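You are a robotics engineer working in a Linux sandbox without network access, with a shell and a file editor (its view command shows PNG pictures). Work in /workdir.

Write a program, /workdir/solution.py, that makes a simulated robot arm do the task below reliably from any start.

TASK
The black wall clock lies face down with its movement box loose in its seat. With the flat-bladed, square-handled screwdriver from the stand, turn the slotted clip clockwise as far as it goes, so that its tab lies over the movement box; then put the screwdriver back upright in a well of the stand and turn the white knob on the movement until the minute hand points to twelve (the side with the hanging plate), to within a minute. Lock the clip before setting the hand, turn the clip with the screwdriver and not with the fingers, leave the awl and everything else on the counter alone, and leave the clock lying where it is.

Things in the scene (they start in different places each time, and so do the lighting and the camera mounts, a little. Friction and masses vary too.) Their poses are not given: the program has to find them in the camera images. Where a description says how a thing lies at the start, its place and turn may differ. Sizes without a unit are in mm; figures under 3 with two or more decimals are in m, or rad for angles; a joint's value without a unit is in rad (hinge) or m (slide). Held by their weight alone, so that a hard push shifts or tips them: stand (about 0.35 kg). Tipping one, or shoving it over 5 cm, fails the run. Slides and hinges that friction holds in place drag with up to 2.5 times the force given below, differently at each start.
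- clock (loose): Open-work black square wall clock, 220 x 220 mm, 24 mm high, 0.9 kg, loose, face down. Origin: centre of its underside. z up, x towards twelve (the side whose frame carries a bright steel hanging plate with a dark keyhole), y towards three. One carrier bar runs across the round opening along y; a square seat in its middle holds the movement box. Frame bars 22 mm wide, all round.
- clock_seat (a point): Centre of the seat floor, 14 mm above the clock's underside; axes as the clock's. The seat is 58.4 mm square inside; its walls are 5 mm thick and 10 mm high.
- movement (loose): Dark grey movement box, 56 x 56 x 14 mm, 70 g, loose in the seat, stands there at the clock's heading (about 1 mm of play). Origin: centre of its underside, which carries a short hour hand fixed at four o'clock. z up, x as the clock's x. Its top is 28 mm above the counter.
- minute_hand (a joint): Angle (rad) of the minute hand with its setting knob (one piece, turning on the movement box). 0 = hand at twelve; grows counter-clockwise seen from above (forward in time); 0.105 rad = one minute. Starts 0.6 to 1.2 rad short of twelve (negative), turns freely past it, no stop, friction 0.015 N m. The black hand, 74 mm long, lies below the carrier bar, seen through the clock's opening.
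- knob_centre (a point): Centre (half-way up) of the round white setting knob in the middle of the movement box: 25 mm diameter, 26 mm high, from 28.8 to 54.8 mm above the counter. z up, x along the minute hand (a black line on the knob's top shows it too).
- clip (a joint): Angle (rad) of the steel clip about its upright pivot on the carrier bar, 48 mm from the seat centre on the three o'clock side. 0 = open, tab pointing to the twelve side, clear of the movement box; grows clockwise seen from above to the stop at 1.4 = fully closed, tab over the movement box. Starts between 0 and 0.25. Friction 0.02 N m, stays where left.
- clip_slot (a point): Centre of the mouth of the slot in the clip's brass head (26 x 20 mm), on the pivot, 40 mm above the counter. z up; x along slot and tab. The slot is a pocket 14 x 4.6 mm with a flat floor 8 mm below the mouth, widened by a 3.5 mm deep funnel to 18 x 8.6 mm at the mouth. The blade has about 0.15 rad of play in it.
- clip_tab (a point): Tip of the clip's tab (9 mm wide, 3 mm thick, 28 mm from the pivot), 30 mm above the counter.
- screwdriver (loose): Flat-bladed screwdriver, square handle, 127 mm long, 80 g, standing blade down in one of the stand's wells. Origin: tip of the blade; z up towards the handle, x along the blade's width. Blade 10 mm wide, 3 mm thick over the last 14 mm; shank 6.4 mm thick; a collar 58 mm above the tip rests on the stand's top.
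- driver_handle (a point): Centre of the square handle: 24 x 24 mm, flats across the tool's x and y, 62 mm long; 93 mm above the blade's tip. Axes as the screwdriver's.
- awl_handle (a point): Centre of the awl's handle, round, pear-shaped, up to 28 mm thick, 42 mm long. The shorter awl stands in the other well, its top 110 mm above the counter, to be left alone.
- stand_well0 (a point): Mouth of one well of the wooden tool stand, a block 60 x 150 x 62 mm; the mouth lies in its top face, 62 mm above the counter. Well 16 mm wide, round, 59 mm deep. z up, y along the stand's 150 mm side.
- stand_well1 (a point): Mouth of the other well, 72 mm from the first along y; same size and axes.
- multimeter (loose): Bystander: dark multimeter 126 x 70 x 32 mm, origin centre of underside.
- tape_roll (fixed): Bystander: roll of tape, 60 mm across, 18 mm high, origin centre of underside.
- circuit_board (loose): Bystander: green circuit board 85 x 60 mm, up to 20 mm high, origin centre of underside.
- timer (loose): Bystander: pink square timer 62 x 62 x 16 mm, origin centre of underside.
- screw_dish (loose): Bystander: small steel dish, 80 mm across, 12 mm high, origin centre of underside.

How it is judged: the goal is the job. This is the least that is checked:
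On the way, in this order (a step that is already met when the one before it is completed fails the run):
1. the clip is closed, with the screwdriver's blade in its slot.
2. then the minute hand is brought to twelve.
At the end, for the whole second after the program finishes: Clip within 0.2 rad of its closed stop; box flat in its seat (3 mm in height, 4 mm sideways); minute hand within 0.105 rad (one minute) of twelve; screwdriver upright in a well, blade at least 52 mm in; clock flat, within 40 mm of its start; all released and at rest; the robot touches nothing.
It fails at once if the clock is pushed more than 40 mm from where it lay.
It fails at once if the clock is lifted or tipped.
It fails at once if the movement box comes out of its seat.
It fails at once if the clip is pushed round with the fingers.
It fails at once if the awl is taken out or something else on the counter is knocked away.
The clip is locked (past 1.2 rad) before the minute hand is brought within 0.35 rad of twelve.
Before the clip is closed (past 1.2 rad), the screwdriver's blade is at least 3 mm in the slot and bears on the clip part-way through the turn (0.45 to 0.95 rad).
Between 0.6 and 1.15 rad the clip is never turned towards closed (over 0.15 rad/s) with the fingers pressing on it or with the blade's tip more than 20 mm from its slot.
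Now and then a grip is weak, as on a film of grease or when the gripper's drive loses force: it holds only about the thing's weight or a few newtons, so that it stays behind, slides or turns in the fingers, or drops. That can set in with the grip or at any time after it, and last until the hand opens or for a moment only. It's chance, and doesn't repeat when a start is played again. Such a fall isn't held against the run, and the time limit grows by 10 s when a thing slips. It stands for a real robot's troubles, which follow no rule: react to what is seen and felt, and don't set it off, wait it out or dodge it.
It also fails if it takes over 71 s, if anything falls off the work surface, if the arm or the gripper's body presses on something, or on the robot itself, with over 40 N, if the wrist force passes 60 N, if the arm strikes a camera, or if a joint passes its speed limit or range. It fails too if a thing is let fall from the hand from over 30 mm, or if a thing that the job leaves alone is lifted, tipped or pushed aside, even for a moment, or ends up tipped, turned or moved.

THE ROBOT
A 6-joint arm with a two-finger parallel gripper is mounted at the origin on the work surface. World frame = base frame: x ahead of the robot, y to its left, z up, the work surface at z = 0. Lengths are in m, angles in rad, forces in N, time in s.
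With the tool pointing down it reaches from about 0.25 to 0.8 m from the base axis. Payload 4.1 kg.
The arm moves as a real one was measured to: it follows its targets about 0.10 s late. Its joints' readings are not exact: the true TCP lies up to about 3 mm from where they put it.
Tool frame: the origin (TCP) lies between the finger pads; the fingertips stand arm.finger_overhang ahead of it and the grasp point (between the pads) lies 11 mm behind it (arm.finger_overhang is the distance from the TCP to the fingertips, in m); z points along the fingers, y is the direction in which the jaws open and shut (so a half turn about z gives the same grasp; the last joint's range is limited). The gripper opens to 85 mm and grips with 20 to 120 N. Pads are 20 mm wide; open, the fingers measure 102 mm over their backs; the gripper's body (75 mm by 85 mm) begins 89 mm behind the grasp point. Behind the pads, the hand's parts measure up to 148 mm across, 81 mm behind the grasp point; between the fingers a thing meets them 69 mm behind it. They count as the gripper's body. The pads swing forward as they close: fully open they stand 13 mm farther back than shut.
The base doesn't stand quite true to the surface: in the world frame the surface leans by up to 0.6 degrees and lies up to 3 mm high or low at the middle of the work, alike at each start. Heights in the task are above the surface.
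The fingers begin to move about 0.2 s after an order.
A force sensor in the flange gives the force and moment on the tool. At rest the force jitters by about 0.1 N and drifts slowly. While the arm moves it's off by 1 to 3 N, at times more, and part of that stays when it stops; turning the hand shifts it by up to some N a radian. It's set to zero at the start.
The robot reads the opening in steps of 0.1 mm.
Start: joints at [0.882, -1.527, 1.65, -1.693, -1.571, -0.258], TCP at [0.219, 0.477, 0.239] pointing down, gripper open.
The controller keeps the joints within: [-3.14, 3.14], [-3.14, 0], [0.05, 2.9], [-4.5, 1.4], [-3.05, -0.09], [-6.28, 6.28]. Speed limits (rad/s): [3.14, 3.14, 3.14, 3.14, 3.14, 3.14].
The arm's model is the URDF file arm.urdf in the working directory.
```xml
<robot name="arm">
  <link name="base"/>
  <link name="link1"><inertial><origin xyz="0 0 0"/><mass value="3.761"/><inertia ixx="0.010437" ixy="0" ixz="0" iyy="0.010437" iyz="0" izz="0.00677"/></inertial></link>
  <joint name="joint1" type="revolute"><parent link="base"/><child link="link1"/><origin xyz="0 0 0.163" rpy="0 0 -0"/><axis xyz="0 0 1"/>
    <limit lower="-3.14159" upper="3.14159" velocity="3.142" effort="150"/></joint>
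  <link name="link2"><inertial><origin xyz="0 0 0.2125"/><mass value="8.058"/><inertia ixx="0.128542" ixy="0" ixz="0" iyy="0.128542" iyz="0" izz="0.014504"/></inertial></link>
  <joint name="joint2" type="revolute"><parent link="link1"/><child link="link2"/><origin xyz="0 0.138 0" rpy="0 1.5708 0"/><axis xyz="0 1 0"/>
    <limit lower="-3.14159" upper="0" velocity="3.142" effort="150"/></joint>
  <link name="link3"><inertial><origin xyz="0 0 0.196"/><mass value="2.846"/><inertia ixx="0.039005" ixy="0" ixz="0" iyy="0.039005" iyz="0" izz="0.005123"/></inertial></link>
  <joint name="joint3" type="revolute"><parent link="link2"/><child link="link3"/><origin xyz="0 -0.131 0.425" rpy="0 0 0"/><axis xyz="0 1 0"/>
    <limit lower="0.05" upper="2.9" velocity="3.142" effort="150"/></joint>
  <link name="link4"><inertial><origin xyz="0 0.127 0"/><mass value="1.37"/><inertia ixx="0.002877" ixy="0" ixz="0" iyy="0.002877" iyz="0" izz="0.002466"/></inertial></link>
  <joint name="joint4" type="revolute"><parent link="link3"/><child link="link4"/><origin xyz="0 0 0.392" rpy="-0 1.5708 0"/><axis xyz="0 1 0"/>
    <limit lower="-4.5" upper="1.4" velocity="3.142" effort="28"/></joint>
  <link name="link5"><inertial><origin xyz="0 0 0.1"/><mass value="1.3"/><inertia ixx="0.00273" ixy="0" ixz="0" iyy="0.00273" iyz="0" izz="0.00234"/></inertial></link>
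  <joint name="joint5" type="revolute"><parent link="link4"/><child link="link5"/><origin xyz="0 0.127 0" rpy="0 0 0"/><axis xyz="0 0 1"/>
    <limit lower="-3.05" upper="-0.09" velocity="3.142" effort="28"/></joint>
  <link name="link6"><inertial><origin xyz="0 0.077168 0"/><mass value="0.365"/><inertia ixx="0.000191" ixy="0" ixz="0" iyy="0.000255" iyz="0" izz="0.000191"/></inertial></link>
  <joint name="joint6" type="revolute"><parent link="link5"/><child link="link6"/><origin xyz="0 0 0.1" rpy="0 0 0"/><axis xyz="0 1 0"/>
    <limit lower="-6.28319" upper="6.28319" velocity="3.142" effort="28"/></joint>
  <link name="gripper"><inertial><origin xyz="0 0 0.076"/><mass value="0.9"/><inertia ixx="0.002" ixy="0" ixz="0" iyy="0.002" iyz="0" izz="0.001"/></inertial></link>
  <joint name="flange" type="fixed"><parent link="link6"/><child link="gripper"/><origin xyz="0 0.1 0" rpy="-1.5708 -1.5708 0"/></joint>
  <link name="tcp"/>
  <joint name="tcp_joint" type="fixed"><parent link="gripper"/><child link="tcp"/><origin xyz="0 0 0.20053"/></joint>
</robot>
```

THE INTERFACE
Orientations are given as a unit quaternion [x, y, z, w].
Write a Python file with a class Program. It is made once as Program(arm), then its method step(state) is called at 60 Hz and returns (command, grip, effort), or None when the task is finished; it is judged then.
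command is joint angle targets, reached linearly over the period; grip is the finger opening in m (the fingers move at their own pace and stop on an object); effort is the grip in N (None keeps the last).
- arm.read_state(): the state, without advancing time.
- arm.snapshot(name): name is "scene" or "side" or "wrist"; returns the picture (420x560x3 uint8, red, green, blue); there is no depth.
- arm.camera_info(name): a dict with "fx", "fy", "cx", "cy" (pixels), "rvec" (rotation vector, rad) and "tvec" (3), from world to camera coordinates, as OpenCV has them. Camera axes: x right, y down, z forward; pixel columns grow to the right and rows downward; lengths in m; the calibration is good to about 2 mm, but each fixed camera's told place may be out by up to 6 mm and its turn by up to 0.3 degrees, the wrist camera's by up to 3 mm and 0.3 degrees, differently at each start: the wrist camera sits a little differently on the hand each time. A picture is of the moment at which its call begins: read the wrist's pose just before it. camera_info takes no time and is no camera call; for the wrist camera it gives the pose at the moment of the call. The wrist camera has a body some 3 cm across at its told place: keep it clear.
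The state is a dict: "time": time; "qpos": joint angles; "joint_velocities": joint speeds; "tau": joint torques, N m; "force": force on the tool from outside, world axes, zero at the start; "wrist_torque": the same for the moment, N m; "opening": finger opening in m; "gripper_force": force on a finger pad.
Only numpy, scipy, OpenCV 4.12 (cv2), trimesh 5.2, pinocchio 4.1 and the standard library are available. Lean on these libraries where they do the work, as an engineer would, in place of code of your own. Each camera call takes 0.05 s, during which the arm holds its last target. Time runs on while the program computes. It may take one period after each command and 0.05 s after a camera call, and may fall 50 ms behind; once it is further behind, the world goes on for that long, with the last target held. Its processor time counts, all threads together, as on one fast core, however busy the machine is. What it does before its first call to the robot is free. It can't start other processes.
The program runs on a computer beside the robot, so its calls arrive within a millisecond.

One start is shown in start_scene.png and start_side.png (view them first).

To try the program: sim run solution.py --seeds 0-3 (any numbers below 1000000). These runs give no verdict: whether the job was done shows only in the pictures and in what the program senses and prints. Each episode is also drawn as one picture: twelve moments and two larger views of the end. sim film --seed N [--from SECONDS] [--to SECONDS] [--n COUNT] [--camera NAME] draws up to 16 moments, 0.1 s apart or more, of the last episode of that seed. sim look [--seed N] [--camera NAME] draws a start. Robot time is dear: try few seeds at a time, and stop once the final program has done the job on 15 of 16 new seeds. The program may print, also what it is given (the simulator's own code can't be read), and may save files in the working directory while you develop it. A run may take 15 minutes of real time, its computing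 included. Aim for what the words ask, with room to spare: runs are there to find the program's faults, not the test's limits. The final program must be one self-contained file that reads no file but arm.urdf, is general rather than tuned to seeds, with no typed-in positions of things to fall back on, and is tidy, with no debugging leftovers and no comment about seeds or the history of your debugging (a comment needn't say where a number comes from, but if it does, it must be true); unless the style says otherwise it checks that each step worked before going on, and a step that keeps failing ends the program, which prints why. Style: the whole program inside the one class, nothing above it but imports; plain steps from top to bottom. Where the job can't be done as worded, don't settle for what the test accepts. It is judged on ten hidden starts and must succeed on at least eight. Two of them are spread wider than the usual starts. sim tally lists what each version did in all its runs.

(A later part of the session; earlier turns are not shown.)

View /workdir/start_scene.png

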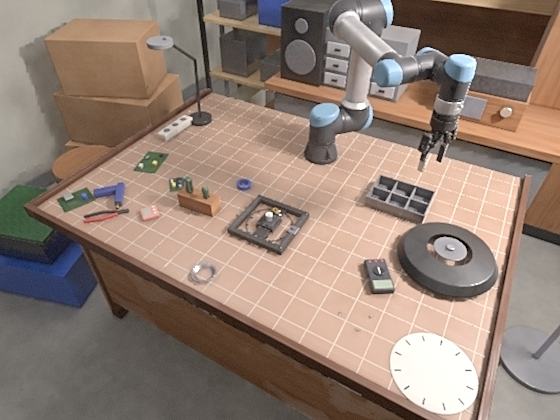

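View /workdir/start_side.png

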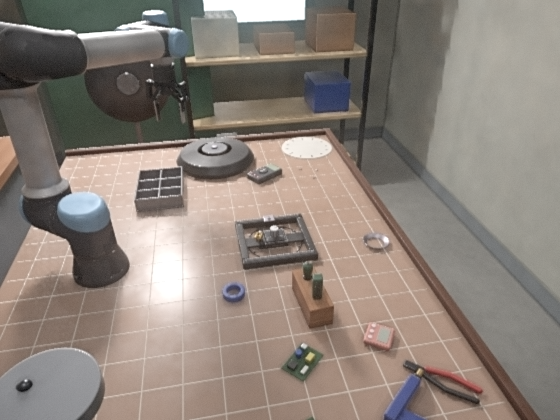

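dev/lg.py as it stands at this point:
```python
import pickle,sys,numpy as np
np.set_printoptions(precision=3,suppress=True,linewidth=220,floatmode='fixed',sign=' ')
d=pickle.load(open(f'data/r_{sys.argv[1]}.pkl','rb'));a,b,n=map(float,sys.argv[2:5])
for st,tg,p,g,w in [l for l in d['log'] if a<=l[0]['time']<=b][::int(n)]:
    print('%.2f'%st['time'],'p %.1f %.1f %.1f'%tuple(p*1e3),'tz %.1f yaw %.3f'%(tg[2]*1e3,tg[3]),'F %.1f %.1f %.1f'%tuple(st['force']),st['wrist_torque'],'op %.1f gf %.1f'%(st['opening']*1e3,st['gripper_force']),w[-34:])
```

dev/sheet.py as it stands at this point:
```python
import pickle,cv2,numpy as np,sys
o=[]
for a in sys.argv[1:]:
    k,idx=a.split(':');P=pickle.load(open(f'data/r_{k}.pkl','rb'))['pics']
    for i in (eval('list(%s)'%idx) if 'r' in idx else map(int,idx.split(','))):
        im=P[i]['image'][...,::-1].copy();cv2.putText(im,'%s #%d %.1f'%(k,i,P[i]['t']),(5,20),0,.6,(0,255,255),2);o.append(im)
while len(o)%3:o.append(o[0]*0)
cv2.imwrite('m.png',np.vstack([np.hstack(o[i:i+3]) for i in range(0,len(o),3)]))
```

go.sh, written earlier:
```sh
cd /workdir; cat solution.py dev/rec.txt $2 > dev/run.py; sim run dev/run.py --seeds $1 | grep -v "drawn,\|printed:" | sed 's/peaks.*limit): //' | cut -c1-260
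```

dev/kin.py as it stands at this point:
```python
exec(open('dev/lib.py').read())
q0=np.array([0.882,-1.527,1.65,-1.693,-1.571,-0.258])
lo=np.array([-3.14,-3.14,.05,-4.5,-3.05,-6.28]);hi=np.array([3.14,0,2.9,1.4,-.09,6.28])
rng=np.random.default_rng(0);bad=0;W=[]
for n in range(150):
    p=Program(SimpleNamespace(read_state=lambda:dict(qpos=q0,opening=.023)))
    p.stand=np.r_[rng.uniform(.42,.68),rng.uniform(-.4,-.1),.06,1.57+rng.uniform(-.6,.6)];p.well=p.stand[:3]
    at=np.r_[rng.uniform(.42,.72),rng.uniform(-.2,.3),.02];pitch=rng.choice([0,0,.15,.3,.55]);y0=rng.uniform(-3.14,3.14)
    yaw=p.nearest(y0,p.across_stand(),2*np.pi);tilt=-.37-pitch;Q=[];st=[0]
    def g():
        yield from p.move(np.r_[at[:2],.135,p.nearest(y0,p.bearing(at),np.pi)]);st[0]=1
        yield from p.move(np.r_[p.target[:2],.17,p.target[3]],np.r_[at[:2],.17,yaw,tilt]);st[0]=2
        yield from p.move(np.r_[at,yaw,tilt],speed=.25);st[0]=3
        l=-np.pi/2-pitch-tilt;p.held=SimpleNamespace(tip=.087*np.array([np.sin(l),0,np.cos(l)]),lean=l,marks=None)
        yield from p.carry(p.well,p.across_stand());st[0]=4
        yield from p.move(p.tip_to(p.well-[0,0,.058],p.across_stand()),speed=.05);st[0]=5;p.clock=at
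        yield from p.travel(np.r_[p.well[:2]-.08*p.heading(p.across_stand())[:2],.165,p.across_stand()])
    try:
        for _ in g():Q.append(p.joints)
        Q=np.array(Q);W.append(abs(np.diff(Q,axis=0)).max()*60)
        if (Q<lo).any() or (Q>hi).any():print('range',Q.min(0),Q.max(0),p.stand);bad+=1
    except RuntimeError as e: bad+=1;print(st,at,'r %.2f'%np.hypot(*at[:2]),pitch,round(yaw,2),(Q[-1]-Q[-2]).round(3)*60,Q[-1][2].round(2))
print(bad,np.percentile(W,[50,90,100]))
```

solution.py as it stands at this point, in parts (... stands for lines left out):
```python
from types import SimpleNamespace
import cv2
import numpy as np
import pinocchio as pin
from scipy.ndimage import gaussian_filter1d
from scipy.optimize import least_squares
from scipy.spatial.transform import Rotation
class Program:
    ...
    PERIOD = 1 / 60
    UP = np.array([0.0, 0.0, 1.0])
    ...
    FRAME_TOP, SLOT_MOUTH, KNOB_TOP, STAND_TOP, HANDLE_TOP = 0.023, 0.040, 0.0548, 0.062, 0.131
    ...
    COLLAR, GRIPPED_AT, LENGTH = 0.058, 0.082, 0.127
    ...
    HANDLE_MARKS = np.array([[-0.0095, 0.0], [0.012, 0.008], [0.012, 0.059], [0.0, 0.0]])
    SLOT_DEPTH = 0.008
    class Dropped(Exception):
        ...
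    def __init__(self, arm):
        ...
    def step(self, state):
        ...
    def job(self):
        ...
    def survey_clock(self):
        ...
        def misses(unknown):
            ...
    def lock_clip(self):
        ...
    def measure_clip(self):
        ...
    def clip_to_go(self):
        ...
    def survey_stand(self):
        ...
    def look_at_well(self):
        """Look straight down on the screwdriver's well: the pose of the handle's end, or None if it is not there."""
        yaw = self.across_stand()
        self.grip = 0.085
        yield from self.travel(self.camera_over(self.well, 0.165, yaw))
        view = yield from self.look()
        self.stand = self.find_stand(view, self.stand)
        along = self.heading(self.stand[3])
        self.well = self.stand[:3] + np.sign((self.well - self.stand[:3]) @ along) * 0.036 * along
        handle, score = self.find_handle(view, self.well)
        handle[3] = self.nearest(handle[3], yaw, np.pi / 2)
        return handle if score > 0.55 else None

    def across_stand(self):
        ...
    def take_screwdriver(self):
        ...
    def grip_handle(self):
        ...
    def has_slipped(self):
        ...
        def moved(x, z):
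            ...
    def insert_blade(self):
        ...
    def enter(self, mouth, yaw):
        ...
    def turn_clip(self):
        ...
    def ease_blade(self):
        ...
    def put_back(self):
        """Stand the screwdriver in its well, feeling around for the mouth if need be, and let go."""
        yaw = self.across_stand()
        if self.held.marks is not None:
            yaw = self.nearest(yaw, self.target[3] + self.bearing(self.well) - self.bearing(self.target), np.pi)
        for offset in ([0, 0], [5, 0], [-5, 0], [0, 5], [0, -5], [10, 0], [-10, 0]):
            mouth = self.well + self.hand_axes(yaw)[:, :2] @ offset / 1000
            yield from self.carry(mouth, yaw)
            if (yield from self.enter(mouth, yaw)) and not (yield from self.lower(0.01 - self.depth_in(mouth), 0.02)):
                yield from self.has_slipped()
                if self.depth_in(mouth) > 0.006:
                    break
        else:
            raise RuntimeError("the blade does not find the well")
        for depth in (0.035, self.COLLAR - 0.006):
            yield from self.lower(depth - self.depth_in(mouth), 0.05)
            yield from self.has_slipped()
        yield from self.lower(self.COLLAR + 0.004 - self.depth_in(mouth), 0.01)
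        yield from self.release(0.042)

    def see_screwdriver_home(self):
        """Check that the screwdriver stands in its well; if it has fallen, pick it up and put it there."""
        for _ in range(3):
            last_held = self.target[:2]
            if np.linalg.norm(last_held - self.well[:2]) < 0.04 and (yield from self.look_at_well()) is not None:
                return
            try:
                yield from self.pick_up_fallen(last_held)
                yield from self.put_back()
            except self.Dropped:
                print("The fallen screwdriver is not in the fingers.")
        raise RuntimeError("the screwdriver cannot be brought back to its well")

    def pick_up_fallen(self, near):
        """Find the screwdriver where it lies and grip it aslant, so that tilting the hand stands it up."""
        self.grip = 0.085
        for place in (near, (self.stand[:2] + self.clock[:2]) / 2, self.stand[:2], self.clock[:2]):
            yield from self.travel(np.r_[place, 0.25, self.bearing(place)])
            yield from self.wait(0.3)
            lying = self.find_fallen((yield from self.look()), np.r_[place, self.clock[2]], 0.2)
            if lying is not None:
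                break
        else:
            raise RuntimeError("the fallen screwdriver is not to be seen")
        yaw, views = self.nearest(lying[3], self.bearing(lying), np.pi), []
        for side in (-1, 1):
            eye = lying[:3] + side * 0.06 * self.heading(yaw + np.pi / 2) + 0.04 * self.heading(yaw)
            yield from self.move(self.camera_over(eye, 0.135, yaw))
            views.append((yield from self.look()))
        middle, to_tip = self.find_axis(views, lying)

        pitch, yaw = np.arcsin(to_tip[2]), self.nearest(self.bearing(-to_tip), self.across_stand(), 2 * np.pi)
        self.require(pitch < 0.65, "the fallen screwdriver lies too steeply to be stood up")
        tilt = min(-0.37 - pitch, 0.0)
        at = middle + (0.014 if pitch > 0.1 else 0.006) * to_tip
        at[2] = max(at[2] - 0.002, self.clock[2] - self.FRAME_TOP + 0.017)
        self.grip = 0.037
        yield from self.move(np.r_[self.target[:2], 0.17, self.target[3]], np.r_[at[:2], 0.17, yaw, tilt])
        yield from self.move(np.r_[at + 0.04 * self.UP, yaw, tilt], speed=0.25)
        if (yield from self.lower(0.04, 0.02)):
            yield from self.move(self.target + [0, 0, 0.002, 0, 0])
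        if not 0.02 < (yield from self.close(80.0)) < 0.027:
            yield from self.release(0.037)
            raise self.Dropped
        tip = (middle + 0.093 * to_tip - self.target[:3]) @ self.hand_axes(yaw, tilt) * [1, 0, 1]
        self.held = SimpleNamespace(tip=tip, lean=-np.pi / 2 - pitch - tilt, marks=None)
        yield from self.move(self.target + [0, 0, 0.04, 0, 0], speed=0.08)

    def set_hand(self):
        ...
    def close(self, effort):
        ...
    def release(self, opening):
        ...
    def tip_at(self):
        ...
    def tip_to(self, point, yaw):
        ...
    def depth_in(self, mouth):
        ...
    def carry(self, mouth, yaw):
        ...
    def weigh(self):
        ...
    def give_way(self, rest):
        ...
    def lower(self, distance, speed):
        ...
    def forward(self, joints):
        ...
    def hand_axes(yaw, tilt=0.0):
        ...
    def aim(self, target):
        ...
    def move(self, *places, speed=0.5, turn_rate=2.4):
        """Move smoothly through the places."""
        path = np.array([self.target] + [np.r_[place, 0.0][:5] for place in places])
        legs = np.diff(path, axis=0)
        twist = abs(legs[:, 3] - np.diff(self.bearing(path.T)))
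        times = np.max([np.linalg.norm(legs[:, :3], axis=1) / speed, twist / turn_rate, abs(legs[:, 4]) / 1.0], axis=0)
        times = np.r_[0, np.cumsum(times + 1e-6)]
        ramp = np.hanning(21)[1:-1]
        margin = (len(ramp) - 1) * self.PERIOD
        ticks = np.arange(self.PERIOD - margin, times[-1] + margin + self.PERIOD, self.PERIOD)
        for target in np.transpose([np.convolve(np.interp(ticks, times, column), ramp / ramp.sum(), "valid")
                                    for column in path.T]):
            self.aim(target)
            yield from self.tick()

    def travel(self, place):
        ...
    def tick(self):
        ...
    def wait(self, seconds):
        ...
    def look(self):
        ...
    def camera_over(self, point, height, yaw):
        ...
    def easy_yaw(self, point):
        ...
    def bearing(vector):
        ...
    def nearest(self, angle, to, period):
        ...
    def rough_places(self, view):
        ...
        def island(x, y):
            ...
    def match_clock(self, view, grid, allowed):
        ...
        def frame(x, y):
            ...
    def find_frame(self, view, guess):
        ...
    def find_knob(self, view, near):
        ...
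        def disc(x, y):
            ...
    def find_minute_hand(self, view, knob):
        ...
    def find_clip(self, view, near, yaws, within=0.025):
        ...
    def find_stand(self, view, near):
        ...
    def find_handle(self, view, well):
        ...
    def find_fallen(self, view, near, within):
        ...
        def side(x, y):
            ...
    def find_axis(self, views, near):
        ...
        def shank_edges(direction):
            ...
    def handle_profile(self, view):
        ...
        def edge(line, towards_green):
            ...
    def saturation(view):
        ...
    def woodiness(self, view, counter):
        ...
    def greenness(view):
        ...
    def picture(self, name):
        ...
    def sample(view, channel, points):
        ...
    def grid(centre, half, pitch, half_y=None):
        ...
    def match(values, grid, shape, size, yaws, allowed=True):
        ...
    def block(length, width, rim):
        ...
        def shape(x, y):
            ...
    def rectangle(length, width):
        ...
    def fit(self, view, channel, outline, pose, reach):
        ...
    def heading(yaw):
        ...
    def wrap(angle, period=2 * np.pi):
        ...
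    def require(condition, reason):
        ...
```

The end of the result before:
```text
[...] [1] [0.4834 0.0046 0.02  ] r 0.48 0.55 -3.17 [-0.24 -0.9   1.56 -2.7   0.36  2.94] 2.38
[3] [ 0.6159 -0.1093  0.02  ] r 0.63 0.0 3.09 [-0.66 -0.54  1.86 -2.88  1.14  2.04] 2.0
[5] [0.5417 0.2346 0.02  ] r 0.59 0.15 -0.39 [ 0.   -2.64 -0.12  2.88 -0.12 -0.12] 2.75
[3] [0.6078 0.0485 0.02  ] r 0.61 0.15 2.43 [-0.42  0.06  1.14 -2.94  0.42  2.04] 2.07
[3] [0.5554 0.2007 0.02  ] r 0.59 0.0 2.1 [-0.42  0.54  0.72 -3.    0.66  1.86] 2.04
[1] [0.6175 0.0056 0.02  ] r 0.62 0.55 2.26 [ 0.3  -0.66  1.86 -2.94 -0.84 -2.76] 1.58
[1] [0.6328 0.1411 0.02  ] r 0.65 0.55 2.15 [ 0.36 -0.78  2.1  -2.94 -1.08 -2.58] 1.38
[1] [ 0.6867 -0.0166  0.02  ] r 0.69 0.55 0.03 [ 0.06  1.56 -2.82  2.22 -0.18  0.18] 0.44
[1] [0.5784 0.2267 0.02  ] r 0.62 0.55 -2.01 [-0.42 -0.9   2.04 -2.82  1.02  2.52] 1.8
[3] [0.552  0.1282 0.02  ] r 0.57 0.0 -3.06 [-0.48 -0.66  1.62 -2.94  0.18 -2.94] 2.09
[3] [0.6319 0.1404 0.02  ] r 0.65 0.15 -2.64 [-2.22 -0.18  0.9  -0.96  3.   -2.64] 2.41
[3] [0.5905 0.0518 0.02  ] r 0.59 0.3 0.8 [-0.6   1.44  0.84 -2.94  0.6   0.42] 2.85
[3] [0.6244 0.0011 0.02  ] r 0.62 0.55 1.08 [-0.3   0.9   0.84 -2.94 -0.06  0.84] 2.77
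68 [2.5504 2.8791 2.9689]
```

```bash
cd /workdir; python3 - <<'E'
exec(open('dev/ed.py').read())
rep("        times = np.r_[0, np.cumsum(times + 1e-6)]\n","""        # A tilted hand swings the whole wrist round when it turns.
        wrists = np.array([place[:3] - 0.3 * self.hand_axes(*place[3:])[:, 2] for place in path])
        tilted = np.maximum(abs(path[1:, 4]), abs(path[:-1, 4])) > 0.2
        swing = np.linalg.norm(np.diff(wrists, axis=0), axis=1) / 0.3 + abs(legs[:, 3]) / 2.5 + abs(legs[:, 4]) / 2.5
        times = np.r_[0, np.cumsum(np.maximum(times, swing * tilted) + 1e-6)]
""")
rep("np.max([np.linalg.norm(legs[:, :3], axis=1) / speed, twist / turn_rate, abs(legs[:, 4]) / 1.0], axis=0)","np.max([np.linalg.norm(legs[:, :3], axis=1) / speed, twist / turn_rate, abs(legs[:, 4]) / 0.7], axis=0)")
between("        yaw = self.across_stand()\n        if self.held.marks","        for offset in","        yaw = self.yaw_at_well()\n")
rep("    def see_screwdriver_home",'''    def yaw_at_well(self):
        """Upright, the hand turns as little as it can; tilted, it comes aslant from the side away from the awl."""
        bearing = self.bearing(self.well)
        if abs(self.held.lean) < 0.5:
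            return self.nearest(self.across_stand(), self.target[3] + bearing - self.bearing(self.target), np.pi)
        return max(bearing - 1.0, bearing + 1.0, key=lambda yaw: self.heading(yaw) @ (self.stand[:3] - self.well))

    def see_screwdriver_home''')
rep("tilt = min(-0.37 - pitch, 0.0)","tilt = min(-0.4 - pitch, -0.5)")
save()
s=open('dev/kin.py').read()
s=s.replace("p.well=p.stand[:3]","p.well=p.stand[:3]+rng.choice([-.036,.036])*p.heading(p.stand[3])").replace("tilt=-.37-pitch","tilt=min(-.4-pitch,-.5)").replace("p.carry(p.well,p.across_stand())","p.carry(p.well,p.yaw_at_well())").replace(".058],p.across_stand())",".058],p.yaw_at_well())")
s=s.replace("Q.append(p.joints)","Q.append(p.joints);Z.append([min(p.data.oMi[j].translation[2] for j in(4,5,6)),-p.joints[2]])").replace("W=[]","W=[];Z=[]")+"print(np.min(Z,0))"
open('dev/kin.py','w').write(s)
E
python3 dev/kin.py
```

```text
[3] [0.664  0.2564 0.02  ] r 0.71 0.0 0.67 [ 0.    1.08 -2.94  1.86  0.   -0.  ] 0.17
[1] [ 0.7127 -0.1463  0.02  ] r 0.73 0.0 -0.3 [ 0.    1.5  -2.88  2.04 -0.06  0.06] 0.32
[3] [0.7075 0.1583 0.02  ] r 0.73 0.15 -3.27 [-0.06 -0.06  1.2  -2.88 -0.48 -1.98] 2.06
[3] [ 0.6233 -0.0156  0.02  ] r 0.62 0.55 0.48 [-0.    0.84 -2.46  1.62  0.   -0.  ] 0.17
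[1] [0.6893 0.2803 0.02  ] r 0.74 0.55 0.65 [ 0.12  1.56 -2.94  2.1  -0.24  0.18] 0.3
[3] [ 0.6867 -0.1622  0.02  ] r 0.71 0.55 -3.08 [-0.48  0.36 -0.54  2.7   0.9  -3.  ] 2.24
[3] [0.56   0.2149 0.02  ] r 0.60 0.55 0.15 [ 0.    1.02 -2.88  1.86  0.    0.  ] 0.14
[1] [0.6201 0.1629 0.02  ] r 0.64 0.55 0.4 [ 0.06  1.5  -2.82  1.98 -0.12  0.18] 0.26
8 [1.6939 2.3001 2.8081]
[ 0.1135 -2.7621]
```

```bash
cd /workdir; sed -i 's/70.5<st\[.time.\]<70.52/70.5<st["time"]<70.52/' dev/rec.txt; sh dev/go.sh 10-15 dev/inj_drop.txt
```

```text
seed 10: ran (45.13 s, 0.77 s of it while the program computed)
  {'wrist_N': 7.09, 'joint_speed': 0.76}
    KEY 61626
     dbg WEAK 9.625 lock_clip/take_screwdriver/move/tick
     dbg release depth 56.1 [-0.7  0.1]
     dbg strong again 14.2 lock_clip/take_screwdriver/move/tick
     INJECT drop 0.35 15.7833
     dbg WEAK 16.0 lock_clip/insert_blade/carry/move/tick
    The screwdriver slipped out of the fingers.
    The fallen screwdriver is not in the fingers.
    The fallen screwdriver is not in the fingers.
    The fallen screwdriver is not in the fingers.
    Giving up: the screwdriver cannot be brought back to its well.
    measur@4.3 survey@4.9 take_s@6.5 insert@14.9 see_sc@16.4 mount [0.0025 0.0036 0.0129] knob z [0.6605 0.105  0.0501]
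seed 11: ran (43.71 s, 0.68 s of it while the program computed)
  {'wrist_N': 11.48, 'joint_speed': 0.76}
    KEY 68447
     INJECT drop 0.55 11.2917
     dbg WEAK 11.5083 lock_clip/insert_blade/carry/move/tick
    The screwdriver slipped out of the fingers.
    The fallen screwdriver is not in the fingers.
    The fallen screwdriver is not in the fingers.
    The fallen screwdriver is not in the fingers.
    Giving up: the screwdriver cannot be brought back to its well.
    measur@4.2 survey@4.9 take_s@6.5 insert@10.2 see_sc@11.9 mount [0.0034 0.     0.0122] knob z [0.5612 0.0896 0.0501]
seed 12: ran (62.63 s, 0.72 s of it while the program computed)
  {'wrist_N': 7.02, 'joint_speed': 0.77}
    KEY 00634
     INJECT drop 0.95 10.6667
     dbg WEAK 10.8833 lock_clip/insert_blade/carry/move/tick
    The screwdriver slipped out of the fingers.
     dbg strong again 21.0 lock_clip/see_screwdriver_home/pick_up_fallen/move/tick
     dbg release depth 53.5 [ 0.1 -0.1]
     dbg depth 8.1 L 81.2 gave [ 0. -0.] clip 1.31 clock [ 0.6208  0.2255  0.0209 -3.6586]
     dbg release depth 57.0 [ 0. -0.]
    The clip is -0.00 rad from its stop.
    The minute hand stands at -1.101 rad.
    The minute hand stands at 0.019 rad.
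     dbg clock [ 0.6202  0.2253  0.0209 -3.6641]
    measur@4.1 survey@4.7 take_s@6.1 insert@9.5 see_sc@11.3 take_s@33.1 insert@36.5 turn_c@41.1 ease_b@45.8 put_ba@46.3 see_sc@53.5 measur@54.3 mount [-0.      0.0016  0.0097] knob z [0.6213 0.2262 0.0527 2.6623]
seed 13: ran (37.86 s, 0.64 s of it while the program computed)
  {'wrist_N': 9.78, 'joint_speed': 0.76}
    KEY 51200
     INJECT drop 0.15 10.1417
     dbg WEAK 10.3583 lock_clip/insert_blade/carry/move/tick
    The screwdriver slipped out of the fingers.
    The fallen screwdriver is not in the fingers.
    The fallen screwdriver is not in the fingers.
    The fallen screwdriver is not in the fingers.
    Giving up: the screwdriver cannot be brought back to its well.
    measur@4.0 survey@4.6 take_s@6.1 insert@9.7 see_sc@10.7 mount [ 0.0007 -0.0005  0.0115] knob z [0.5286 0.1678 0.0518]
seed 14: ran (43.32 s, 0.72 s of it while the program computed)
  {'wrist_N': 6.29, 'joint_speed': 0.76}
    KEY 83535
     INJECT drop 0.15 10.2333
     dbg WEAK 10.45 lock_clip/insert_blade/carry/move/tick
    The screwdriver slipped out of the fingers.
    The fallen screwdriver is not in the fingers.
    The fallen screwdriver is not in the fingers.
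    The fallen screwdriver is not in the fingers.
    Giving up: the screwdriver cannot be brought back to its well.
    measur@4.3 survey@4.9 take_s@6.3 insert@9.8 see_sc@10.8 mount [0.0019 0.0008 0.0111] knob z [0.5172 0.0233 0.0516]
seed 15: ran (44.08 s, 0.62 s of it while the program computed)
  {'wrist_N': 9.76, 'joint_speed': 0.77}
    KEY 81113
     dbg WEAK 9.5667 lock_clip/take_screwdriver/move/tick
     dbg strong again 9.6833 lock_clip/take_screwdriver/move/tick
    The screwdriver has slid 7 mm and swung 0.01 rad in the fingers.
     dbg release depth 55.8 [0.3 0.9]
     INJECT drop 0.75 15.6083
     dbg WEAK 15.825 lock_clip/insert_blade/carry/move/tick
    The screwdriver slipped out of the fingers.
    The fallen screwdriver is not in the fingers.
    The fallen screwdriver is not in the fingers.
    The fallen screwdriver is not in the fingers.
    Giving up: the screwdriver cannot be brought back to its well.
    measur@4.3 survey@4.9 take_s@6.3 insert@14.5 see_sc@16.2 mount [0.0009 0.0042 0.0112] knob z [0.6591 0.1371 0.0532]
6 run
```

```bash
cd /workdir; python3 dev/lg.py 83535 16.5 22 10;python3 dev/lg.py 68447 18.5 23 12; sim film --seed 14 --from 17 --to 22 --n 8 --camera wrist;  sim film --seed 12 --from 17 --to 33 --n 12
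```

```text
16.50 p 472.4 -174.5 149.6 tz 124.2 yaw 2.521 F 0.7 -0.5 1.1 [ 0.425  0.624  0.014] op 37.0 gf 0.0 iver_home/pick_up_fallen/move/tick
16.67 p 472.3 -174.4 109.4 tz 82.6 yaw 2.521 F 0.9 0.2 0.2 [ 0.458  0.680  0.021] op 37.0 gf 0.0 iver_home/pick_up_fallen/move/tick
16.83 p 472.1 -174.3 70.1 tz 55.5 yaw 2.521 F 0.1 -0.4 -0.2 [ 0.499  0.752  0.021] op 37.0 gf 0.0 iver_home/pick_up_fallen/move/tick
17.00 p 471.8 -174.1 54.4 tz 53.8 yaw 2.521 F 0.9 0.1 0.1 [ 0.467  0.706  0.017] op 37.0 gf 0.0 ck_up_fallen/lower/weigh/wait/tick
17.17 p 472.0 -174.2 53.8 tz 53.8 yaw 2.521 F 0.6 0.3 0.5 [ 0.462  0.690  0.014] op 37.0 gf 0.0 me/pick_up_fallen/lower/weigh/tick
17.33 p 472.1 -174.2 52.6 tz 50.5 yaw 2.521 F 0.8 0.8 0.1 [ 0.458  0.664  0.010] op 37.0 gf 0.0 ver_home/pick_up_fallen/lower/tick
17.50 p 472.0 -174.2 49.3 tz 47.2 yaw 2.521 F 0.7 0.3 0.6 [ 0.454  0.686  0.003] op 37.0 gf 0.0 ver_home/pick_up_fallen/lower/tick
17.67 p 472.0 -174.2 46.0 tz 43.8 yaw 2.521 F 0.5 0.2 0.3 [ 0.459  0.684  0.008] op 37.0 gf 0.0 ver_home/pick_up_fallen/lower/tick
17.83 p 472.0 -174.2 42.7 tz 40.5 yaw 2.521 F 0.1 0.2 0.6 [ 0.467  0.671  0.014] op 37.0 gf 0.0 ver_home/pick_up_fallen/lower/tick
18.00 p 472.0 -174.2 39.3 tz 37.2 yaw 2.521 F 0.8 -0.1 0.5 [ 0.456  0.681  0.018] op 37.0 gf 0.0 ver_home/pick_up_fallen/lower/tick
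18.17 p 472.0 -174.2 36.0 tz 33.8 yaw 2.521 F 0.8 -0.1 0.0 [ 0.466  0.685  0.015] op 37.0 gf 0.0 ver_home/pick_up_fallen/lower/tick
18.33 p 472.0 -174.2 32.7 tz 30.5 yaw 2.521 F 0.4 -0.1 0.0 [ 0.462  0.678  0.007] op 37.0 gf 0.0 ver_home/pick_up_fallen/lower/tick
18.50 p 472.0 -174.2 29.3 tz 27.2 yaw 2.521 F 1.2 0.2 0.3 [ 0.460  0.679  0.015] op 37.0 gf 0.0 ver_home/pick_up_fallen/lower/tick
18.67 p 472.0 -174.2 26.0 tz 23.8 yaw 2.521 F 0.9 -0.1 0.6 [ 0.456  0.675  0.026] op 37.0 gf 0.0 ver_home/pick_up_fallen/lower/tick
18.83 p 472.0 -174.2 22.7 tz 20.5 yaw 2.521 F 0.5 0.0 0.0 [ 0.460  0.679  0.003] op 37.0 gf 0.0 ver_home/pick_up_fallen/lower/tick
19.00 p 472.0 -174.2 19.3 tz 17.2 yaw 2.521 F 0.6 -0.1 -0.0 [ 0.462  0.675  0.011] op 37.0 gf 0.0 ver_home/pick_up_fallen/lower/tick
19.17 p 472.0 -174.2 16.0 tz 13.8 yaw 2.521 F 1.0 -0.1 0.6 [ 0.460  0.688  0.017] op 37.0 gf 0.0 ver_home/pick_up_fallen/lower/tick
19.33 p 472.0 -174.2 13.9 tz 13.8 yaw 2.521 F 0.8 0.2 0.3 [ 0.454  0.682  0.017] op 37.0 gf 0.0 ome/pick_up_fallen/close/wait/tick
19.50 p 472.1 -174.3 14.0 tz 13.8 yaw 2.521 F 0.0 1.2 8.5 [ 0.061  0.207  0.012] op 21.6 gf 37.6 ome/pick_up_fallen/close/wait/tick
19.67 p 472.3 -174.5 14.3 tz 13.8 yaw 2.521 F 0.3 0.8 5.8 [ 0.106  0.271  0.010] op 18.8 gf 81.5 r_home/pick_up_fallen/release/tick
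19.83 p 472.3 -174.5 14.3 tz 13.8 yaw 2.521 F 0.4 0.6 5.9 [ 0.104  0.266  0.007] op 18.8 gf 81.5 r_home/pick_up_fallen/release/tick
20.00 p 472.0 -174.2 13.8 tz 14.1 yaw 2.521 F 1.1 0.3 0.1 [ 0.456  0.673  0.019] op 37.0 gf 0.0 me/pick_up_fallen/travel/move/tick
20.17 p 471.7 -174.1 17.8 tz 35.0 yaw 2.521 F 0.9 0.3 -1.3 [ 0.520  0.770  0.012] op 37.0 gf 0.0 me/pick_up_fallen/travel/move/tick
20.33 p 472.0 -174.3 51.7 tz 83.8 yaw 2.521 F 1.6 -0.5 -0.3 [ 0.477  0.701  0.014] op 60.4 gf 0.0 me/pick_up_fallen/travel/move/tick
20.50 p 472.4 -174.5 101.3 tz 133.7 yaw 2.520 F 1.0 0.6 -0.2 [ 0.457  0.673  0.018] op 84.4 gf 0.0 me/pick_up_fallen/travel/move/tick
20.67 p 472.4 -174.6 148.2 tz 166.5 yaw 2.423 F 1.3 -0.4 1.5 [ 0.367  0.646 -0.022] op 85.0 gf 0.0 me/pick_up_fallen/travel/move/tick
20.83 p 472.1 -174.5 169.5 tz 174.9 yaw 2.188 F 0.5 0.2 0.6 [ 0.528  0.550  0.007] op 85.0 gf 0.0 me/pick_up_fallen/travel/move/tick
21.00 p 472.1 -174.2 177.2 tz 182.0 yaw 1.945 F 0.3 0.6 -1.3 [ 0.623  0.367  0.024] op 85.0 gf 0.0 me/pick_up_fallen/travel/move/tick
21.17 p 472.2 -174.1 184.4 tz 189.2 yaw 1.703 F -0.4 -0.1 -1.0 [ 0.624  0.172  0.016] op 85.0 gf 0.0 me/pick_up_fallen/travel/move/tick
21.33 p 472.2 -174.2 191.6 tz 196.3 yaw 1.461 F 0.6 -0.7 -0.2 [ 0.574  0.010  0.018] op 85.0 gf 0.0 me/pick_up_fallen/travel/move/tick
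21.50 p 472.2 -174.2 198.8 tz 203.5 yaw 1.219 F 0.7 -0.7 -0.1 [ 0.496 -0.107  0.016] op 85.0 gf 0.0 me/pick_up_fallen/travel/move/tick
21.67 p 472.2 -174.2 205.9 tz 210.7 yaw 0.976 F -0.1 -0.2 -0.1 [ 0.393 -0.201  0.002] op 85.0 gf 0.0 me/pick_up_fallen/travel/move/tick
21.83 p 472.1 -174.3 213.1 tz 217.8 yaw 0.734 F 0.2 0.8 -1.2 [ 0.265 -0.249  0.010] op 85.0 gf 0.0 me/pick_up_fallen/travel/move/tick
22.00 p 472.1 -174.3 220.3 tz 225.0 yaw 0.492 F 0.3 0.2 -0.1 [ 0.154 -0.250  0.004] op 85.0 gf 0.0 me/pick_up_fallen/travel/move/tick
18.50 p 618.7 26.9 49.1 tz 46.9 yaw 2.885 F 0.0 2.1 0.8 [ 0.240  0.925 -0.031] op 37.0 gf 0.0 ver_home/pick_up_fallen/lower/tick
18.70 p 618.7 26.9 45.1 tz 42.9 yaw 2.885 F 0.2 1.9 0.5 [ 0.244  0.913 -0.023] op 37.0 gf 0.0 ver_home/pick_up_fallen/lower/tick
18.90 p 618.7 26.9 41.1 tz 38.9 yaw 2.885 F -0.3 2.0 1.3 [ 0.238  0.927 -0.028] op 37.0 gf 0.0 ver_home/pick_up_fallen/lower/tick
19.10 p 618.7 26.9 37.1 tz 34.9 yaw 2.885 F -0.2 1.8 0.6 [ 0.238  0.915 -0.022] op 37.0 gf 0.0 ver_home/pick_up_fallen/lower/tick
19.30 p 618.7 26.9 33.1 tz 30.9 yaw 2.885 F 0.3 2.5 1.2 [ 0.236  0.922 -0.025] op 37.0 gf 0.0 ver_home/pick_up_fallen/lower/tick
19.50 p 618.7 26.9 29.1 tz 26.9 yaw 2.885 F -0.0 2.4 0.8 [ 0.244  0.928 -0.021] op 37.0 gf 0.0 ver_home/pick_up_fallen/lower/tick
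19.70 p 618.7 26.9 25.1 tz 22.9 yaw 2.885 F 0.1 1.7 0.4 [ 0.240  0.914 -0.014] op 37.0 gf 0.0 ver_home/pick_up_fallen/lower/tick
19.90 p 618.7 26.9 21.1 tz 18.9 yaw 2.885 F -0.0 1.3 0.8 [ 0.238  0.919 -0.014] op 37.0 gf 0.0 ver_home/pick_up_fallen/lower/tick
20.10 p 618.7 26.9 17.1 tz 14.9 yaw 2.885 F -0.1 1.9 0.4 [ 0.232  0.914 -0.015] op 37.0 gf 0.0 ver_home/pick_up_fallen/lower/tick
20.30 p 618.7 26.9 13.1 tz 12.3 yaw 2.885 F -0.3 2.3 0.2 [ 0.245  0.932 -0.024] op 37.0 gf 0.0 ome/pick_up_fallen/close/wait/tick
20.50 p 618.7 26.9 12.3 tz 12.3 yaw 2.885 F -2.1 2.1 4.1 [ 0.061  0.727 -0.107] op 31.4 gf 24.3 ome/pick_up_fallen/close/wait/tick
20.70 p 619.0 26.8 12.8 tz 12.3 yaw 2.885 F 0.2 1.2 3.9 [-0.002  0.325 -0.075] op 27.6 gf 79.0 r_home/pick_up_fallen/release/tick
20.90 p 619.0 26.8 12.8 tz 12.3 yaw 2.885 F -0.3 1.5 3.9 [-0.006  0.323 -0.064] op 27.6 gf 79.0 r_home/pick_up_fallen/release/tick
21.10 p 618.6 26.9 12.4 tz 14.6 yaw 2.857 F -0.9 2.3 0.1 [ 0.242  0.949 -0.031] op 37.0 gf 0.0 me/pick_up_fallen/travel/move/tick
21.30 p 617.9 26.5 20.2 tz 31.4 yaw 2.656 F -4.9 -1.8 -5.5 [-0.516  3.265  0.202] op 54.9 gf 38.7 me/pick_up_fallen/travel/move/tick
21.50 p 618.1 27.1 38.7 tz 50.6 yaw 2.427 F 0.1 1.4 -7.8 [ 0.834  1.665  0.044] op 59.2 gf 83.7 me/pick_up_fallen/travel/move/tick
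21.70 p 618.2 27.2 58.0 tz 69.8 yaw 2.197 F -0.3 2.5 -8.0 [ 0.995  1.321 -0.010] op 59.4 gf 83.7 me/pick_up_fallen/travel/move/tick
21.90 p 618.3 27.2 77.3 tz 88.9 yaw 1.968 F 0.0 2.9 -8.4 [ 1.143  1.022  0.032] op 59.7 gf 83.5 me/pick_up_fallen/travel/move/tick
22.10 p 619.0 27.0 97.6 tz 108.1 yaw 1.739 F 0.2 1.0 0.4 [ 0.602  0.176 -0.010] op 85.0 gf 0.0 me/pick_up_fallen/travel/move/tick
22.30 p 618.9 27.0 116.8 tz 127.3 yaw 1.510 F 0.5 1.5 -0.5 [ 0.548  0.033 -0.003] op 85.0 gf 0.0 me/pick_up_fallen/travel/move/tick
22.50 p 618.9 27.0 136.0 tz 146.5 yaw 1.281 F 1.6 0.8 -0.1 [ 0.461 -0.094 -0.004] op 85.0 gf 0.0 me/pick_up_fallen/travel/move/tick
22.70 p 618.8 26.9 155.2 tz 165.6 yaw 1.052 F 0.8 0.0 -0.3 [ 0.363 -0.168 -0.009] op 85.0 gf 0.0 me/pick_up_fallen/travel/move/tick
22.90 p 618.8 26.9 174.4 tz 184.8 yaw 0.823 F 0.3 -0.6 -0.4 [ 0.250 -0.192 -0.007] op 85.0 gf 0.0 me/pick_up_fallen/travel/move/tick
picture: /workdir/pics/part_1_14.png
picture: /workdir/pics/part_2_12.png
```

View /workdir/pics/part_2_12.png

```bash
cd /workdir; python3 - <<'E'
import pickle
for k in '61626 68447 51200 83535 81113 00634'.split():
    L=pickle.load(open(f'data/r_{k}.pkl','rb'))['log']
    print(k,[(round(a[0]['opening']*1e3,1),round(a[1][2]*1e3)) for a,b in zip(L,L[1:]) if 'fallen/close' in a[4] and 'close' not in b[4]])
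E
python3 dev/sheet.py 61626:-1 68447:-1 51200:-1 81113:-1 51200:11 68447:11
```

View /workdir/m.png

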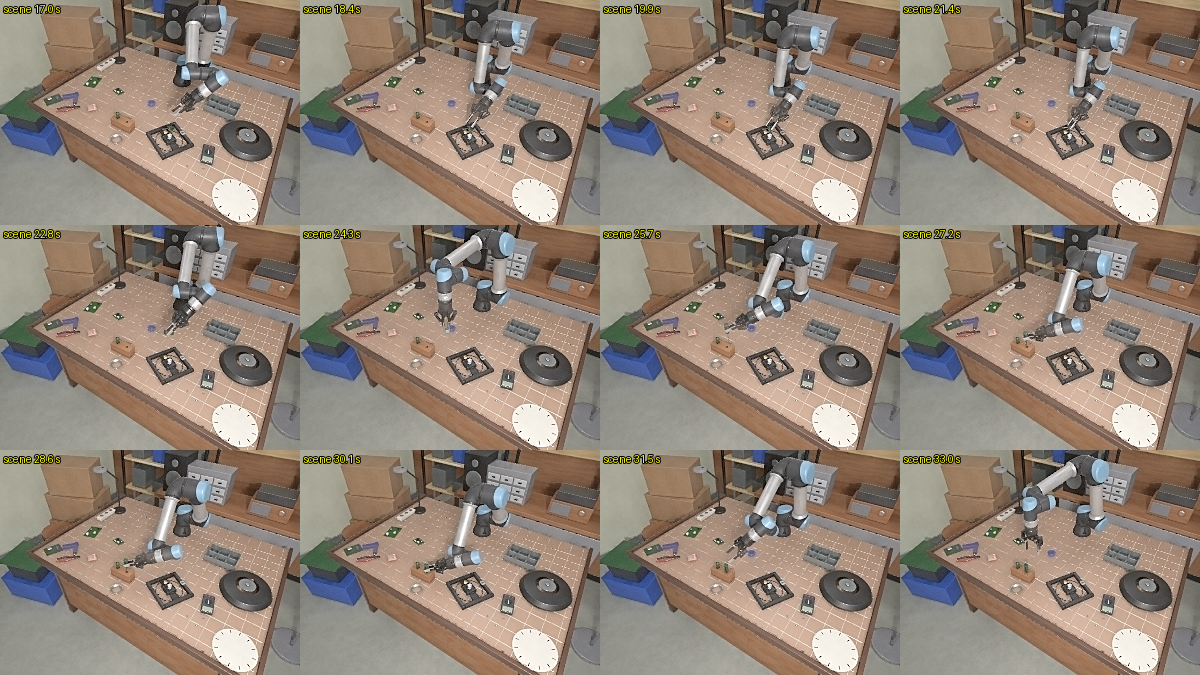

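```text
61626 [(19.0, 12), (19.0, 12), (19.0, 12)]
68447 [(27.6, 12), (16.2, 38), (18.9, 22)]
51200 [(0.0, 34), (0.0, 34), (0.0, 34)]
83535 [(18.8, 14), (18.8, 14), (18.8, 14)]
81113 [(17.9, 34), (17.9, 34), (17.6, 34)]
00634 [(20.0, 30)]
```

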